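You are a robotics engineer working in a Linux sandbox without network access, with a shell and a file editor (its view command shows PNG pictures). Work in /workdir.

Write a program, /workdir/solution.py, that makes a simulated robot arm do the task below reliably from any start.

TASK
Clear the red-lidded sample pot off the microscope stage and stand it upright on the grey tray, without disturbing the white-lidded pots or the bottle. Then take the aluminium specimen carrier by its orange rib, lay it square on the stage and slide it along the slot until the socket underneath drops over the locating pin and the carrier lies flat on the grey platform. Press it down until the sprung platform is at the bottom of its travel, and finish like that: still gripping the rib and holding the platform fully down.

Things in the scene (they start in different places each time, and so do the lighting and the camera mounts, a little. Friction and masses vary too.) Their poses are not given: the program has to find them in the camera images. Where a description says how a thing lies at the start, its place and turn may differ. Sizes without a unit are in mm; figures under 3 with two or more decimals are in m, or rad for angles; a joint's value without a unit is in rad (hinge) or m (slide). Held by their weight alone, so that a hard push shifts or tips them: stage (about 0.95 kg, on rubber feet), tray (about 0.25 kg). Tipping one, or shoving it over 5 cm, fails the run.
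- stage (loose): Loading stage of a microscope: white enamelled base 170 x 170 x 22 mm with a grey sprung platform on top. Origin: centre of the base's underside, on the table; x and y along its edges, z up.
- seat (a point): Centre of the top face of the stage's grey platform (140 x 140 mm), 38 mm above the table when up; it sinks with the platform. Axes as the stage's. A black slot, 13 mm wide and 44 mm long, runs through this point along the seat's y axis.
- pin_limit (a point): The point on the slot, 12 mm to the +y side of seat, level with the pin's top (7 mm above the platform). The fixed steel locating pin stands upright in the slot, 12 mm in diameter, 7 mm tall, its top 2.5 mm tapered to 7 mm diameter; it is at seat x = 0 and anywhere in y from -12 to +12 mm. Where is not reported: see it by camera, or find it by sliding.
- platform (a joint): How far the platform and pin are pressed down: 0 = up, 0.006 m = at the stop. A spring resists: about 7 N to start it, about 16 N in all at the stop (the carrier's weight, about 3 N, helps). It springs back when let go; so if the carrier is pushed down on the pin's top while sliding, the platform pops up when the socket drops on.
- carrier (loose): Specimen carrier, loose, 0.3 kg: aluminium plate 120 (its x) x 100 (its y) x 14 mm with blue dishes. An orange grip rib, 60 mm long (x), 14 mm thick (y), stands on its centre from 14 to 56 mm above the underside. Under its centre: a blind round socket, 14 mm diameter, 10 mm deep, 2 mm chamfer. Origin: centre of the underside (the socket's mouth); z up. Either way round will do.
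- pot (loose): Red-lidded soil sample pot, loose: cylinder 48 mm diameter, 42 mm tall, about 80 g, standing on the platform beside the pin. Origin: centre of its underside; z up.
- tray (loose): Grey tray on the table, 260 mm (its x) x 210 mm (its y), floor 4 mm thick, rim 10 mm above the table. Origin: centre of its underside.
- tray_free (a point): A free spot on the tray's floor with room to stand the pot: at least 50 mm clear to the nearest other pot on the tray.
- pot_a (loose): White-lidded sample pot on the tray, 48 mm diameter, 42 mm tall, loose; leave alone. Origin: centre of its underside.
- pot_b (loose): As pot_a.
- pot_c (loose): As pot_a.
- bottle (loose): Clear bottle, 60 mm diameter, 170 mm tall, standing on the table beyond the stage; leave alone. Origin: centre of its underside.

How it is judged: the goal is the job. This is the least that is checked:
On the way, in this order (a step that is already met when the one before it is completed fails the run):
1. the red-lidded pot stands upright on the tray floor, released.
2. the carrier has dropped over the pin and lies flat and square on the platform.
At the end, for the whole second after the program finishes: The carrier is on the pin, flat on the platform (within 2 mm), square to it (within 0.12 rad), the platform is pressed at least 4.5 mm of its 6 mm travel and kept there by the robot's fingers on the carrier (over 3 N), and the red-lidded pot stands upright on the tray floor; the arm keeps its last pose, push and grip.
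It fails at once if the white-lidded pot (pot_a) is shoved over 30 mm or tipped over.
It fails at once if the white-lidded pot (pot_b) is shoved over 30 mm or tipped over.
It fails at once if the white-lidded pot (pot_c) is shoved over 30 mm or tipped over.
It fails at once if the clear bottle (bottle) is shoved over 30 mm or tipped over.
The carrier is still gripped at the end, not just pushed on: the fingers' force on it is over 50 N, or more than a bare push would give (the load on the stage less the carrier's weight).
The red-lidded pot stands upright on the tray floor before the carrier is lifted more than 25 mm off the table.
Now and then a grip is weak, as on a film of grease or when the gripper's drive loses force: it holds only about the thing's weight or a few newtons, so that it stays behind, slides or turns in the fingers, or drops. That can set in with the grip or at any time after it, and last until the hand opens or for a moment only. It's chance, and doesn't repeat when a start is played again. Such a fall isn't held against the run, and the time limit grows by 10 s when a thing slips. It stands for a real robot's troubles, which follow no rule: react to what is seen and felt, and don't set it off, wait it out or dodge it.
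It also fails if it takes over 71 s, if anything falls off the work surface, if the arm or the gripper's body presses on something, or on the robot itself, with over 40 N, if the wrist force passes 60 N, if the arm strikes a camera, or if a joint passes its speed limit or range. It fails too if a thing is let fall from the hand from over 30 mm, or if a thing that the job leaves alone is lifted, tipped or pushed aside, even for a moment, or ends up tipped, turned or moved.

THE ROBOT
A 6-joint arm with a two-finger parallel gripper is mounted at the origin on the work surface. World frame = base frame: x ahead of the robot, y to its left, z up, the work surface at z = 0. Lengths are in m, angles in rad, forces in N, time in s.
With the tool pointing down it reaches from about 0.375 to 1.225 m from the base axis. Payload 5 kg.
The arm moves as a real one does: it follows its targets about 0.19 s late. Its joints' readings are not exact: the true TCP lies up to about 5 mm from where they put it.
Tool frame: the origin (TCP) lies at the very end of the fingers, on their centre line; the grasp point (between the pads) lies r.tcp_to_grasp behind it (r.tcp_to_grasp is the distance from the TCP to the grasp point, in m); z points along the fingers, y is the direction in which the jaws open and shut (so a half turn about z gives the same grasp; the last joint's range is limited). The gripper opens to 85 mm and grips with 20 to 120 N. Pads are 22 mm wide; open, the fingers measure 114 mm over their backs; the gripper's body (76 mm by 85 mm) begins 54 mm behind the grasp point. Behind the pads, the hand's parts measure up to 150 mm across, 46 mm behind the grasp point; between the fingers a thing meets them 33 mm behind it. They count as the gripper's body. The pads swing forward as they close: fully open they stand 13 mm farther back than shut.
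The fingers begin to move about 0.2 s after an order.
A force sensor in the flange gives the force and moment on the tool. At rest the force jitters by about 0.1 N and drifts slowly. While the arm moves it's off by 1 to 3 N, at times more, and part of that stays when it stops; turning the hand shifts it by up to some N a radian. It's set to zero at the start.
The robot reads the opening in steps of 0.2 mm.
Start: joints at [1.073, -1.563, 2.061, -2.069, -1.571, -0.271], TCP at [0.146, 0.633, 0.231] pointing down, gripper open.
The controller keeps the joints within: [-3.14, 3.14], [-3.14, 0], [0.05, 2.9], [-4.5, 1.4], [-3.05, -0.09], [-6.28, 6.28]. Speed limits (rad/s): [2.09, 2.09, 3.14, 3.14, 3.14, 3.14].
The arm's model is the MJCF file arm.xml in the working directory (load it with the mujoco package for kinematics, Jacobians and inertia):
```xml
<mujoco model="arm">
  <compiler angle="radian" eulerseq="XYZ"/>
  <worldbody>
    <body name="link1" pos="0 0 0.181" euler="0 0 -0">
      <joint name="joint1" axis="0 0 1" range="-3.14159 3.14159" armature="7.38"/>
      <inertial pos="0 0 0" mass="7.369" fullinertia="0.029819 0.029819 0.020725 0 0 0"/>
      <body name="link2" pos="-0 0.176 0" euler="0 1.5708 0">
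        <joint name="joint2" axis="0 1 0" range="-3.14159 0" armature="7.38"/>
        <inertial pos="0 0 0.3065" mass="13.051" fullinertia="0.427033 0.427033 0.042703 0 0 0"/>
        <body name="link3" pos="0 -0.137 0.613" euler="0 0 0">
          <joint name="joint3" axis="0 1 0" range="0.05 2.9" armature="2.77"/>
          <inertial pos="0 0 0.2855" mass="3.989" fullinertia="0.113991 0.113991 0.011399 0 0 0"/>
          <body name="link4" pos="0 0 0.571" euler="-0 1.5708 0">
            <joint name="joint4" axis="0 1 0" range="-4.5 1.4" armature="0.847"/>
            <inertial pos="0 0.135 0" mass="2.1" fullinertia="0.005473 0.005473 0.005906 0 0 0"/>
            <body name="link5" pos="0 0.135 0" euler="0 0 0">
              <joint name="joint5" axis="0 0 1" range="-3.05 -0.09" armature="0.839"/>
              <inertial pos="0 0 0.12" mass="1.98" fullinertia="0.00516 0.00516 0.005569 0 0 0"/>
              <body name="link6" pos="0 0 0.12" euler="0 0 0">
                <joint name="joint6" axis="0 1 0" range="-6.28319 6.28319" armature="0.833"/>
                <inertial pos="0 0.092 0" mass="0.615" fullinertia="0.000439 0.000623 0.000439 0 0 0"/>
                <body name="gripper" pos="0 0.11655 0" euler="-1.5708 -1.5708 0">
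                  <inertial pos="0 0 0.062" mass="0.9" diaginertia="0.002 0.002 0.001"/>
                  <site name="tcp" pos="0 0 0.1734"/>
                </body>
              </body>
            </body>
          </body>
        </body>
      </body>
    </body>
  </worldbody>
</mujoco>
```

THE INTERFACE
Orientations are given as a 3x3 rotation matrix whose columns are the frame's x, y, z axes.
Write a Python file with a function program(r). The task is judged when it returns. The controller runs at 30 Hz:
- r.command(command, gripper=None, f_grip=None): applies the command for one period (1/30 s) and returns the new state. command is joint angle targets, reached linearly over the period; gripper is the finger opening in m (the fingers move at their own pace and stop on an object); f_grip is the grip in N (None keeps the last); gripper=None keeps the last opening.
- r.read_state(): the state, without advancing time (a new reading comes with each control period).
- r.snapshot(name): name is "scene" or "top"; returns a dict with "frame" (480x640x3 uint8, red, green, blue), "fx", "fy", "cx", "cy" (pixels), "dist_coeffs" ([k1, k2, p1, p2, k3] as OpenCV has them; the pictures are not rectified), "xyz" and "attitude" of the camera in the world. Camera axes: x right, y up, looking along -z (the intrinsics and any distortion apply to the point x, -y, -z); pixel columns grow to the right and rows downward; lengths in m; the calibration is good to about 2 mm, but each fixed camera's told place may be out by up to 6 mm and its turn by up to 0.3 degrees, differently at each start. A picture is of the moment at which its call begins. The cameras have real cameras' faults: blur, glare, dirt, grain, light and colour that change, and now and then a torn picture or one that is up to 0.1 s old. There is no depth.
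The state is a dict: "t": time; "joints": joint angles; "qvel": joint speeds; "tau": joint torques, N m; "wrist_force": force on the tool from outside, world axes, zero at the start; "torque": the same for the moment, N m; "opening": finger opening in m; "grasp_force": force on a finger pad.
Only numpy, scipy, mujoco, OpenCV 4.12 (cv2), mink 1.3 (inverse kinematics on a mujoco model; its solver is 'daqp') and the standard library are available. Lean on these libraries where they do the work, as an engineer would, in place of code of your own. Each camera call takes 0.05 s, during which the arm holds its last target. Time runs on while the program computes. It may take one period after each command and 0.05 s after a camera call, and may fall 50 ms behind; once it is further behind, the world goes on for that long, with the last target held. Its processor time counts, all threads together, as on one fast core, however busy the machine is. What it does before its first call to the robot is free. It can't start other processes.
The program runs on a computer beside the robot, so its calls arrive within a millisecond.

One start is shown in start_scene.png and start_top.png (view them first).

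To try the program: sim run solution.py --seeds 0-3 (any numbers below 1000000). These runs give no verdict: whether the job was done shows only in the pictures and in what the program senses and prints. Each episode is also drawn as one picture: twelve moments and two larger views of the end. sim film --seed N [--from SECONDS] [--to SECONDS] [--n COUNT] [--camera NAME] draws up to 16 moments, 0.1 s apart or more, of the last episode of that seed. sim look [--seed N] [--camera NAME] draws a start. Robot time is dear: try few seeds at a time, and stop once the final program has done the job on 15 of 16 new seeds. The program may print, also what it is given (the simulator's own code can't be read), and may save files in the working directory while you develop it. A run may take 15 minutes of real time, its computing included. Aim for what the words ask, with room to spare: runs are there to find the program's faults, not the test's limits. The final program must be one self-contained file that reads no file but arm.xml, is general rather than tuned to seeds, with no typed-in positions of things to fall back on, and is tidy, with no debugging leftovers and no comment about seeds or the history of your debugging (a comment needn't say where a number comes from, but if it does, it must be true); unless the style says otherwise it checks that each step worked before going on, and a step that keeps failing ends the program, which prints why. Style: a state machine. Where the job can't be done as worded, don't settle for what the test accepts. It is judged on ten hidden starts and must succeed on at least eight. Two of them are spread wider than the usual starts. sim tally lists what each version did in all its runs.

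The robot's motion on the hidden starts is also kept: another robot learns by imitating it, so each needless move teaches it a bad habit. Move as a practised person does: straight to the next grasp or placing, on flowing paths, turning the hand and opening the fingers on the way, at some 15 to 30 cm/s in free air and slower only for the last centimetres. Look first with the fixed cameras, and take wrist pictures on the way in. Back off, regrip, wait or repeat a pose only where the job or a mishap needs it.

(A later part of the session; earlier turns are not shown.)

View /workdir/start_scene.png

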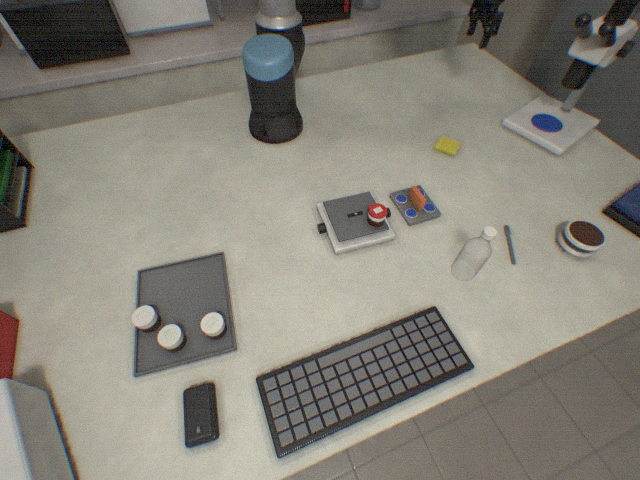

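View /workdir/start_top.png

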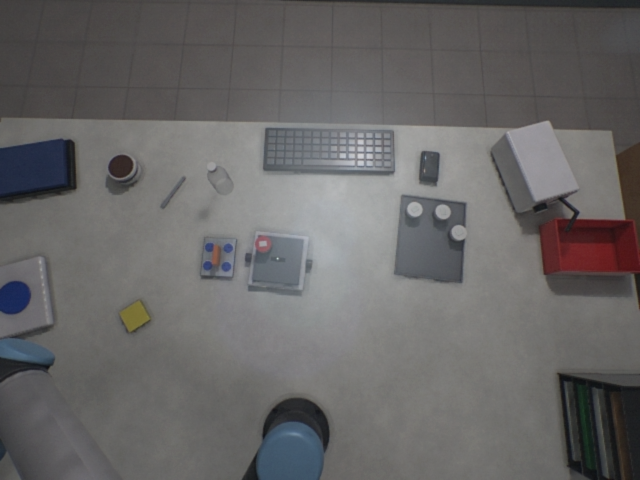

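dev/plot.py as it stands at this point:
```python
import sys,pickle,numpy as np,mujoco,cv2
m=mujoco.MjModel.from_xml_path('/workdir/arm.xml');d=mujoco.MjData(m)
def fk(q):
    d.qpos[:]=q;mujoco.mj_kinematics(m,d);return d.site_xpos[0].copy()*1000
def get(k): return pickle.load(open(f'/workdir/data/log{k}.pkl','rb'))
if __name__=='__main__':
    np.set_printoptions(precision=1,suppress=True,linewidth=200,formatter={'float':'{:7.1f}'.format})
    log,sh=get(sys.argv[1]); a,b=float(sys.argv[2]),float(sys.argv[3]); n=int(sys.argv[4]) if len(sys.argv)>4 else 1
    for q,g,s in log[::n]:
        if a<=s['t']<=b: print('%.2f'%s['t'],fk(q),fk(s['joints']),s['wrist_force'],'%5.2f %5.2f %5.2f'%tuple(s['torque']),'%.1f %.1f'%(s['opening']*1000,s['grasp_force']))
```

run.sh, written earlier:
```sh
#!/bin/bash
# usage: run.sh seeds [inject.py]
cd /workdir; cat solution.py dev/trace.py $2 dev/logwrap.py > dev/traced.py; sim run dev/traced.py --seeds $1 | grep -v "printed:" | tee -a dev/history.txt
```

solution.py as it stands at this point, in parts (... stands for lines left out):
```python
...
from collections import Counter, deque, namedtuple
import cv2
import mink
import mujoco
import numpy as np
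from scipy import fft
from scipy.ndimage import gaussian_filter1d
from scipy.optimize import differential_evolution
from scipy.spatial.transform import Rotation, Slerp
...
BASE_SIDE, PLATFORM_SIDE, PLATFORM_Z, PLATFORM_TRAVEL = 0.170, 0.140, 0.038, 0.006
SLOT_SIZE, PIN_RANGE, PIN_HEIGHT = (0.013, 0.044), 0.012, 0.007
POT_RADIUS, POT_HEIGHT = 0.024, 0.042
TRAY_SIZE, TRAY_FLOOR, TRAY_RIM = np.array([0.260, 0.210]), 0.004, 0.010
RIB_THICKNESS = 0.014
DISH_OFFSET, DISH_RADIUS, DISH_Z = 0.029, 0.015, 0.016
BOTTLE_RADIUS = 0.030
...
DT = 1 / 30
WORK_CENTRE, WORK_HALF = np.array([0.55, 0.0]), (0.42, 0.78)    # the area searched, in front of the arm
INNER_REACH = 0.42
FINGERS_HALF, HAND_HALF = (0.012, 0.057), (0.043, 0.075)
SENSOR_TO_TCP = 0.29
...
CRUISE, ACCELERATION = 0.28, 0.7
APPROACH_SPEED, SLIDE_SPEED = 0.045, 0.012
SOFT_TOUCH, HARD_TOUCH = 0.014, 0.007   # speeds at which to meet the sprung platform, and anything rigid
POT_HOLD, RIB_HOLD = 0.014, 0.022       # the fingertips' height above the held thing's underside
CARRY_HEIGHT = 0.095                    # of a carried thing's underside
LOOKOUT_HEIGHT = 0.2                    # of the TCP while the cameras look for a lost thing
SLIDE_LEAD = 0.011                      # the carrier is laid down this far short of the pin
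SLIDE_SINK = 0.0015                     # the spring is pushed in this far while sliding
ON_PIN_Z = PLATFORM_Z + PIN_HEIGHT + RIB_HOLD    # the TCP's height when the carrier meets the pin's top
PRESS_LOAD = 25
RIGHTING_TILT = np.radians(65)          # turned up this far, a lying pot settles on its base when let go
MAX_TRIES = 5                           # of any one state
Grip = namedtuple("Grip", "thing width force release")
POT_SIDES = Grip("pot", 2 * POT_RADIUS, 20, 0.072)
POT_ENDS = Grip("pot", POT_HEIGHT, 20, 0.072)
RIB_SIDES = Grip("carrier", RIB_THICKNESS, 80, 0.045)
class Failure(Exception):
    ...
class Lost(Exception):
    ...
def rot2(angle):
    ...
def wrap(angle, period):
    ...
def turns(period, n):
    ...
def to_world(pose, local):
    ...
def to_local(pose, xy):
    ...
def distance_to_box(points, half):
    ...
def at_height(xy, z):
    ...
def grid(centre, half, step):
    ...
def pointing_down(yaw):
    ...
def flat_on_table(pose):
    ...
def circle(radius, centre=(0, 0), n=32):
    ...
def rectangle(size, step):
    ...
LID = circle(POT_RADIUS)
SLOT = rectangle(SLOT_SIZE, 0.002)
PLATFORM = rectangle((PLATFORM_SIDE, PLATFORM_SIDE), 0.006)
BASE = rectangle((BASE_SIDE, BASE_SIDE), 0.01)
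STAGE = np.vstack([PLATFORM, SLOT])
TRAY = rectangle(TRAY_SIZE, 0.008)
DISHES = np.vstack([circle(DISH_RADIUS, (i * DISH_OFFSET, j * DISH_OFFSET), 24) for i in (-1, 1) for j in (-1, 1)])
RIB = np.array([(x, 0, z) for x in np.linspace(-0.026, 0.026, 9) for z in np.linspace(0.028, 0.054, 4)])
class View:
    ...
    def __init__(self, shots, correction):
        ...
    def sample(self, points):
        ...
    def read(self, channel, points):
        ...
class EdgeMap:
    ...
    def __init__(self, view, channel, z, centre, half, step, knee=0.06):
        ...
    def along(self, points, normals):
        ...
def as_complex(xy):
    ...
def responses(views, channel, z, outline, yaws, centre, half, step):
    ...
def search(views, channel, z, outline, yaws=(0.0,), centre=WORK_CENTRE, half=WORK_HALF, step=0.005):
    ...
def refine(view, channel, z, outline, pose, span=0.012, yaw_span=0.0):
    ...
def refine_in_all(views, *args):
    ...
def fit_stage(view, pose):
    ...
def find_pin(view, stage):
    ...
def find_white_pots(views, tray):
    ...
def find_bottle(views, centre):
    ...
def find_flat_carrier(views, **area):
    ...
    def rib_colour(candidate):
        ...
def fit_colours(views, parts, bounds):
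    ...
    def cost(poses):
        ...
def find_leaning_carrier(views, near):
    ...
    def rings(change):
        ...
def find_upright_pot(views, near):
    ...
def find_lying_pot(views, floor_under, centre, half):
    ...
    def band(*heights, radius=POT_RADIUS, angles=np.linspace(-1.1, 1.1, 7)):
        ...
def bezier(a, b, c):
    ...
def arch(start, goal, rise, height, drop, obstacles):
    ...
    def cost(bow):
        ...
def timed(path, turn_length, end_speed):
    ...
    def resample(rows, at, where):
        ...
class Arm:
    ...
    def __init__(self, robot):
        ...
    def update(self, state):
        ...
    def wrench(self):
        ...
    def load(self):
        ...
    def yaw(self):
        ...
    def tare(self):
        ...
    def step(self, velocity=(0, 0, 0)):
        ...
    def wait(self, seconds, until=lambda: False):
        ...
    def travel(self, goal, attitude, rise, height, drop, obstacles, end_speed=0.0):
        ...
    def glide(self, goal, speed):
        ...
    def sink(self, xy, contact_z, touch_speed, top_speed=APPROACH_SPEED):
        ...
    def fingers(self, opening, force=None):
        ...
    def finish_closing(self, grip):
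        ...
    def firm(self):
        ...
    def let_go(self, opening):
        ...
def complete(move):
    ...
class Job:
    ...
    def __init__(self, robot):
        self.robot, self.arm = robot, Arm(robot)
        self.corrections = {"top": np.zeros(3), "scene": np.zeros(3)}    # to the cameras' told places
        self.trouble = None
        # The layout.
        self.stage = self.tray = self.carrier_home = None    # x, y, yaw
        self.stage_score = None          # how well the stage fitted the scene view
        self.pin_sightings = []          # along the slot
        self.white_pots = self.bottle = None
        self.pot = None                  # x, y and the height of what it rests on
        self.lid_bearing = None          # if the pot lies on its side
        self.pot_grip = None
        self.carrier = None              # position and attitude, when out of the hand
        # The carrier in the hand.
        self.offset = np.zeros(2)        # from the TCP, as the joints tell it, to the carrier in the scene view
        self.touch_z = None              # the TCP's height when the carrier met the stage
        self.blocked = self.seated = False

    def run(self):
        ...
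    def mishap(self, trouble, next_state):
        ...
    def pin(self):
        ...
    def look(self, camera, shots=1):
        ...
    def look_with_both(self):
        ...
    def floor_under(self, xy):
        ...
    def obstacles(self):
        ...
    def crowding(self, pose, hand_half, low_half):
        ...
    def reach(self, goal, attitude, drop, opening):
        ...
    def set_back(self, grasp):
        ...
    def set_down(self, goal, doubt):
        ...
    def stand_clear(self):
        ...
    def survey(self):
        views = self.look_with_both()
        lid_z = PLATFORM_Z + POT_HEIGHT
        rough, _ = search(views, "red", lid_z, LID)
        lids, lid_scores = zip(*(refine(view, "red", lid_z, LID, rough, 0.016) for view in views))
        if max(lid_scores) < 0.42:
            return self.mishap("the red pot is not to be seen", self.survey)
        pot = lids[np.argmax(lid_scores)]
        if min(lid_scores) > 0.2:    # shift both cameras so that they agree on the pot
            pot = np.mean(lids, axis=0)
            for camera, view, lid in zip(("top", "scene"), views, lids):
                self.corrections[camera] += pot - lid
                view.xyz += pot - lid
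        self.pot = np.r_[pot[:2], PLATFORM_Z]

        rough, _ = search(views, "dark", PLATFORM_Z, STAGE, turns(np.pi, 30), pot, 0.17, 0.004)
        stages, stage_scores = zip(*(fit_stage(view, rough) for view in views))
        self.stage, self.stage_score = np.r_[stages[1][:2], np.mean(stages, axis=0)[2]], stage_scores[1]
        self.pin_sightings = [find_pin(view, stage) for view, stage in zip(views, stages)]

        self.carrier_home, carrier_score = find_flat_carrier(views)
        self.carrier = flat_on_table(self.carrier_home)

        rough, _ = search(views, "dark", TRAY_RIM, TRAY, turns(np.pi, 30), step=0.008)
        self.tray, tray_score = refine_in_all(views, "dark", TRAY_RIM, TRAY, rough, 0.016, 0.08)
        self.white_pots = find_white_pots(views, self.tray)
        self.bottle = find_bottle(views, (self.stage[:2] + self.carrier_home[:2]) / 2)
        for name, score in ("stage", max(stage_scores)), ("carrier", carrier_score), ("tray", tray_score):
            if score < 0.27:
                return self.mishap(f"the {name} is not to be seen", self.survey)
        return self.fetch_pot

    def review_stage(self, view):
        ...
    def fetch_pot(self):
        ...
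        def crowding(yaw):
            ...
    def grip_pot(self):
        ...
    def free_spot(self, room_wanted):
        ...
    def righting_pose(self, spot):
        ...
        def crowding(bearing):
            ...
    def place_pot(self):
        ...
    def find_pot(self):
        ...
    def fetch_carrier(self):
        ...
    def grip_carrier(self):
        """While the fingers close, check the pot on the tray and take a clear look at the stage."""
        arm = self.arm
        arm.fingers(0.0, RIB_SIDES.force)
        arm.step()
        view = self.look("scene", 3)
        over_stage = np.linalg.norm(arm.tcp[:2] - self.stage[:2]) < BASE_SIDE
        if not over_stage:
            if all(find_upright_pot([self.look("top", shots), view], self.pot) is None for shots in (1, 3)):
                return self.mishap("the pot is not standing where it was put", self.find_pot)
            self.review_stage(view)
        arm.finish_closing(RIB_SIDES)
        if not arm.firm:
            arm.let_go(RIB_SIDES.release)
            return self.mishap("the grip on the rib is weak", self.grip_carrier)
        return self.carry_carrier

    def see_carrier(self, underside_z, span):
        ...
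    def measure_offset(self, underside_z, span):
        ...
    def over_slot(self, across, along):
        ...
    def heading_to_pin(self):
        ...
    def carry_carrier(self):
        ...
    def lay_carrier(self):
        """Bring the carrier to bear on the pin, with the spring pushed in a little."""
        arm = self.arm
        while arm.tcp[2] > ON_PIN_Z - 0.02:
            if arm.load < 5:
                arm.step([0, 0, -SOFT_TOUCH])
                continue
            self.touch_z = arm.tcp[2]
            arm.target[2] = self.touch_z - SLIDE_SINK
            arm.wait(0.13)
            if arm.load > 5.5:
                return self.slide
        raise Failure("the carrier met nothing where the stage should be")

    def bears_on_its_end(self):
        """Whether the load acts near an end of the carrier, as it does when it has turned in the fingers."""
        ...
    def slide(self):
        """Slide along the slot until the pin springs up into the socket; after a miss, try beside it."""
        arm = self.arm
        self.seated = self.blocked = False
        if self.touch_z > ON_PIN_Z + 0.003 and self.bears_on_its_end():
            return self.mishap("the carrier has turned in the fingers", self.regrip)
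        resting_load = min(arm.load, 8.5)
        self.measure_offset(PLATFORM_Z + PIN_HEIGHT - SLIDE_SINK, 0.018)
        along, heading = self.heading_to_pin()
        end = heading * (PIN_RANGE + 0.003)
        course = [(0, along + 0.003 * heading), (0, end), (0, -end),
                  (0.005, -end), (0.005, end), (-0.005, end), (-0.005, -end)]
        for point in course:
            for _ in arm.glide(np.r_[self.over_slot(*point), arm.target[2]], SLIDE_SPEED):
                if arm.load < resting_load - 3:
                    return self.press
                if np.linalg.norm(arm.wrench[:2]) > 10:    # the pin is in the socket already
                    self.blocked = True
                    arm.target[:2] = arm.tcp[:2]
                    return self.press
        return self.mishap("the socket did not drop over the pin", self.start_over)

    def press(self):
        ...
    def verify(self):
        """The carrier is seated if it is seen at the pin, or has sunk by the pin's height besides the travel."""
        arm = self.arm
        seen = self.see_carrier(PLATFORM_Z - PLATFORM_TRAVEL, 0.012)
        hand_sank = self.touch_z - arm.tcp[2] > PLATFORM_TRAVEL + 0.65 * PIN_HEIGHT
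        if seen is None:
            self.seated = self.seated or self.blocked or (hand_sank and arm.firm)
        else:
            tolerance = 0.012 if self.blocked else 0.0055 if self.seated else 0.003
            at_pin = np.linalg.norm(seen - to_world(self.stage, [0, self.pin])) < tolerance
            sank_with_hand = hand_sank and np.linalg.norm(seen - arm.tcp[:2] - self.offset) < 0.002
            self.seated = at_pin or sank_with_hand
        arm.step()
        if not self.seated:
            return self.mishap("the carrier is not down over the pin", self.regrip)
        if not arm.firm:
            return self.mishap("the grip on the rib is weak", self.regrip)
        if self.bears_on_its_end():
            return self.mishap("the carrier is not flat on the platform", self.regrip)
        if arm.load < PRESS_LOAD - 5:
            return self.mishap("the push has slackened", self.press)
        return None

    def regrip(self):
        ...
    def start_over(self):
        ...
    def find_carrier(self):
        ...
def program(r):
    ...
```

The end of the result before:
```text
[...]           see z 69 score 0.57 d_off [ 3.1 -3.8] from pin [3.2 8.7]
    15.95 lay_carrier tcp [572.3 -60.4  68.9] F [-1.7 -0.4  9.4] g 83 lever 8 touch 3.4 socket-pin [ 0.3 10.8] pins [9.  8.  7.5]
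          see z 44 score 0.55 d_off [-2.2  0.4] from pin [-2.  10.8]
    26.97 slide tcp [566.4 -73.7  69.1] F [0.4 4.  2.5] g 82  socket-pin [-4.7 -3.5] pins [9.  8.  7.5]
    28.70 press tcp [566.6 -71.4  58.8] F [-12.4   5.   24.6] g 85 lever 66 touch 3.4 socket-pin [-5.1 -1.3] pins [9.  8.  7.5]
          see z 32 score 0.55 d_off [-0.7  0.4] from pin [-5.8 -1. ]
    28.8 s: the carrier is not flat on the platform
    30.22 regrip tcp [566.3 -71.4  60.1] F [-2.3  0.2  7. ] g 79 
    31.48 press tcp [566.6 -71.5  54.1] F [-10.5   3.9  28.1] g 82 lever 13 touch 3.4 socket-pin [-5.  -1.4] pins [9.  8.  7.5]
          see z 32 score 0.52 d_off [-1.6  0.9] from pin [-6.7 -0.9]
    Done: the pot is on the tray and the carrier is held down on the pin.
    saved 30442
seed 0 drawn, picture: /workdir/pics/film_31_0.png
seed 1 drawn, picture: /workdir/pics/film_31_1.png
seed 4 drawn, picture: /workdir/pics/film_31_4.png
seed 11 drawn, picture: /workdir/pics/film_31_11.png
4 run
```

```bash
cd /workdir; python - <<'E'
s=open('solution.py').read()
def rep(a,b):
    global s
    assert s.count(a)==1,(s.count(a),a)
    s=s.replace(a,b)
def between(a,b,new):
    global s
    i=s.index(a); j=s.index(b,i); s=s[:i]+new+s[j:]
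rep('''        self.touch_z = None              # the TCP's height when the carrier met the stage
        self.blocked = self.seated = False
''','''        self.touch_z = None              # the TCP's height with the carrier's underside level with the pin's top
        self.seated = False
''')
rep('''            if arm.load > 5.5:
                return self.slide
''','''            if arm.load > 5.5:
                if self.touch_z > ON_PIN_Z - 0.6 * PIN_HEIGHT:
                    return self.slide
                self.touch_z += PIN_HEIGHT    # it has gone straight over the pin and met the platform
                return self.press
''')
rep("        self.seated = self.blocked = False\n","")
between('''                if np.linalg.norm(arm.wrench[:2]) > 10:''','''        return self.mishap("the socket did not drop''','''                drag.append(np.linalg.norm(arm.wrench[:2]))
                if min(drag) > 5.5:    # more than friction: the pin is in the socket and pulls the stage along
                    arm.target[:2] = arm.tcp[:2]
                    return self.press
''')
rep("        for point in course:\n","        drag = deque([0.0], maxlen=8)\n        for point in course:\n")
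between('''        if seen is None:
            self.seated''','''        arm.step()
        if not self.seated''','''        if seen is None:
            self.seated = self.seated or (hand_sank and arm.firm)
        else:
            # A carrier that has slid up in the fingers instead of sinking appears farther from the camera.
            sight = (seen - self.eye[:2]) / (self.eye[2] - PLATFORM_Z)
            slid_up = (seen - arm.tcp[:2] - self.offset) @ sight / (sight @ sight)
            from_pin = np.linalg.norm(seen - to_world(self.stage, [0, self.pin]))
            self.seated = from_pin < (0.0055 if self.seated else 0.003) or (hand_sank and slid_up < PIN_HEIGHT / 2)
''')
rep("        self.trouble = None\n","        self.eye = None                  # the scene camera's place\n        self.trouble = None\n")
rep("        self.pot = np.r_[pot[:2], PLATFORM_Z]\n","        self.pot, self.eye = np.r_[pot[:2], PLATFORM_Z], views[1].xyz\n")
open('solution.py','w').write(s)
E
cd dev; python plot.py 30442 12.2 16 4; cd ..
(cat dev/inj1.py; echo "PLANS={'29746':{'lead':0.0}}") > dev/inj.py; dev/run.sh 1 dev/inj.py
```

```text
12.30 [  369.3   371.4    22.0] [  369.3   371.3    22.6] [   -1.3     0.7     0.3] -0.00 -0.02 -0.00 36.7 0.0
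12.43 [  369.3   371.4    22.0] [  369.3   371.4    22.1] [   -3.8     5.8     5.3]  1.83  0.85 -0.00 16.7 4.0
12.57 [  369.3   371.4    23.8] [  369.6   371.5    22.3] [   -1.6    -0.2     5.6]  0.11  0.24  0.07 13.1 78.3
12.70 [  369.3   371.4    35.8] [  369.0   371.2    23.7] [   -1.2     0.3    -4.8] -0.02  0.02  0.01 13.1 77.8
12.83 [  369.3   371.4    60.2] [  368.9   371.2    33.1] [   -1.4     0.8    -4.8] -0.01  0.01  0.01 13.1 77.8
12.97 [  372.8   364.1    86.8] [  369.3   370.9    53.2] [   -1.1     1.4    -4.5]  0.09  0.06 -0.00 13.1 77.8
13.10 [  384.1   340.1   105.2] [  372.7   364.9    77.6] [   -2.5     1.6    -2.4]  0.24  0.13  0.02 13.1 77.8
13.23 [  399.4   307.8   114.0] [  381.9   346.0    97.6] [   -2.9     2.5    -2.4]  0.17  0.09  0.03 13.1 77.8
13.37 [  415.0   274.7   116.8] [  395.5   317.6   109.5] [   -1.4     1.7    -3.3]  0.04  0.04  0.03 13.1 77.7
13.50 [  430.6   241.8   117.0] [  410.5   285.7   114.8] [   -1.8     0.6    -1.7]  0.00  0.00  0.02 13.0 81.5
13.63 [  446.1   209.0   117.0] [  425.9   253.1   116.3] [   -2.1     0.8    -3.5] -0.00  0.00  0.01 13.0 81.5
13.77 [  461.5   176.4   117.0] [  441.4   220.4   116.7] [   -1.5     2.0    -3.2] -0.01 -0.01  0.01 13.0 81.6
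13.90 [  477.0   143.8   117.0] [  456.8   187.8   116.7] [   -0.6     1.9    -3.6] -0.01 -0.02  0.03 13.0 81.7
14.03 [  492.4   111.2   117.0] [  472.2   155.2   116.8] [   -1.9     2.4    -2.8]  0.00  0.00  0.02 13.0 81.7
14.17 [  507.8    78.5   117.0] [  487.6   122.7   116.8] [   -2.5     0.7    -3.6]  0.00 -0.01  0.03 13.0 81.8
14.30 [  523.4    45.6   117.0] [  503.0    90.0   116.8] [   -1.3     2.3    -3.7] -0.01 -0.00  0.04 13.0 81.8
14.43 [  539.0    12.6   116.4] [  518.5    57.2   116.8] [   -2.4     2.0    -3.5] -0.01 -0.03  0.02 13.0 81.8
14.57 [  553.2   -17.5   114.4] [  534.1    24.4   116.4] [   -0.9     1.0    -3.2] -0.06 -0.03  0.02 13.0 81.8
14.70 [  564.2   -40.8   110.6] [  548.4    -6.2   114.7] [   -1.8     3.0    -2.3] -0.11 -0.05  0.02 13.0 81.8
14.83 [  571.8   -56.8   104.8] [  560.2   -31.4   111.5] [   -1.4     2.6    -3.1] -0.14 -0.06  0.03 13.0 81.8
14.97 [  575.1   -63.7    96.7] [  568.7   -49.8   106.2] [   -0.2     1.6    -2.7] -0.16 -0.08  0.03 13.0 81.8
15.10 [  575.2   -63.9    90.5] [  573.2   -59.8    99.2] [   -1.1     1.5    -2.9] -0.16 -0.08  0.03 13.0 81.8
15.23 [  575.2   -63.9    84.5] [  574.5   -62.9    92.5] [   -1.7     1.6    -3.0] -0.05 -0.03  0.03 13.0 81.8
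15.42 [  573.3   -61.7    78.5] [  574.7   -63.5    84.8] [   -1.4     1.4    -3.4] -0.05 -0.05  0.03 13.0 81.8
15.55 [  572.4   -60.6    72.5] [  573.6   -62.2    79.9] [   -1.1     1.9    -3.4] -0.00 -0.01  0.02 13.0 81.8
15.68 [  572.2   -60.3    69.1] [  572.6   -61.0    74.4] [   -0.9     2.0    -3.2] -0.01  0.02  0.03 13.0 81.8
15.82 [  572.1   -60.2    67.2] [  572.1   -60.4    70.4] [   -2.7     1.6     4.4] -0.05  0.42 -0.00 13.0 82.9
15.95 [  572.1   -60.2    68.9] [  572.3   -60.4    68.9] [   -2.9     1.4     6.3] -0.18  0.52 -0.01 13.0 83.2
seed 1: ran (19.67 s)
  peaks (forces smoothed over 0.04 s; joint_speed as a share of its limit): {'wrist_N': 23.0, 'joint_speed': 0.28}
     0.00 survey tcp [146.2 633.4 231.3] F [0. 0. 0.] g 0 pot [577.3 179.2  38. ] stage [598.9 136.5 225.4] pins [2.  3.5] car [508.2 405.8   0. ] bottle [809.6 239.2]
     7.87 place_pot tcp [ 463.  -310.1   17.9] F [0.2 0.4 1.2] g 0 
    13.1 s: the grip on the rib gave way
          see z 69 score 0.37 d_off [-1.8  4.7] from pin [-1.   5.7]
    16.88 lay_carrier tcp [600.7 135.3  59.5] F [-2.  -0.2  8.5] g 79 lever 30 touch 0.6 socket-pin [0.1 0. ] pins [2.  3.5 3.  3. ]
    18.28 press tcp [601.3 135.3  54.3] F [-6.3 -0.  25.1] g 81 lever 9 touch 0.6 socket-pin [ 0.7 -0.1] pins [2.  3.5 3.  3. ]
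          see z 32 score 0.38 d_off [-0.2  0.4] from pin [0.6 0.3]
    Done: the pot is on the tray and the carrier is held down on the pin.
    saved 29746
seed 1 drawn, picture: /workdir/pics/film_32_1.png
1 run
```

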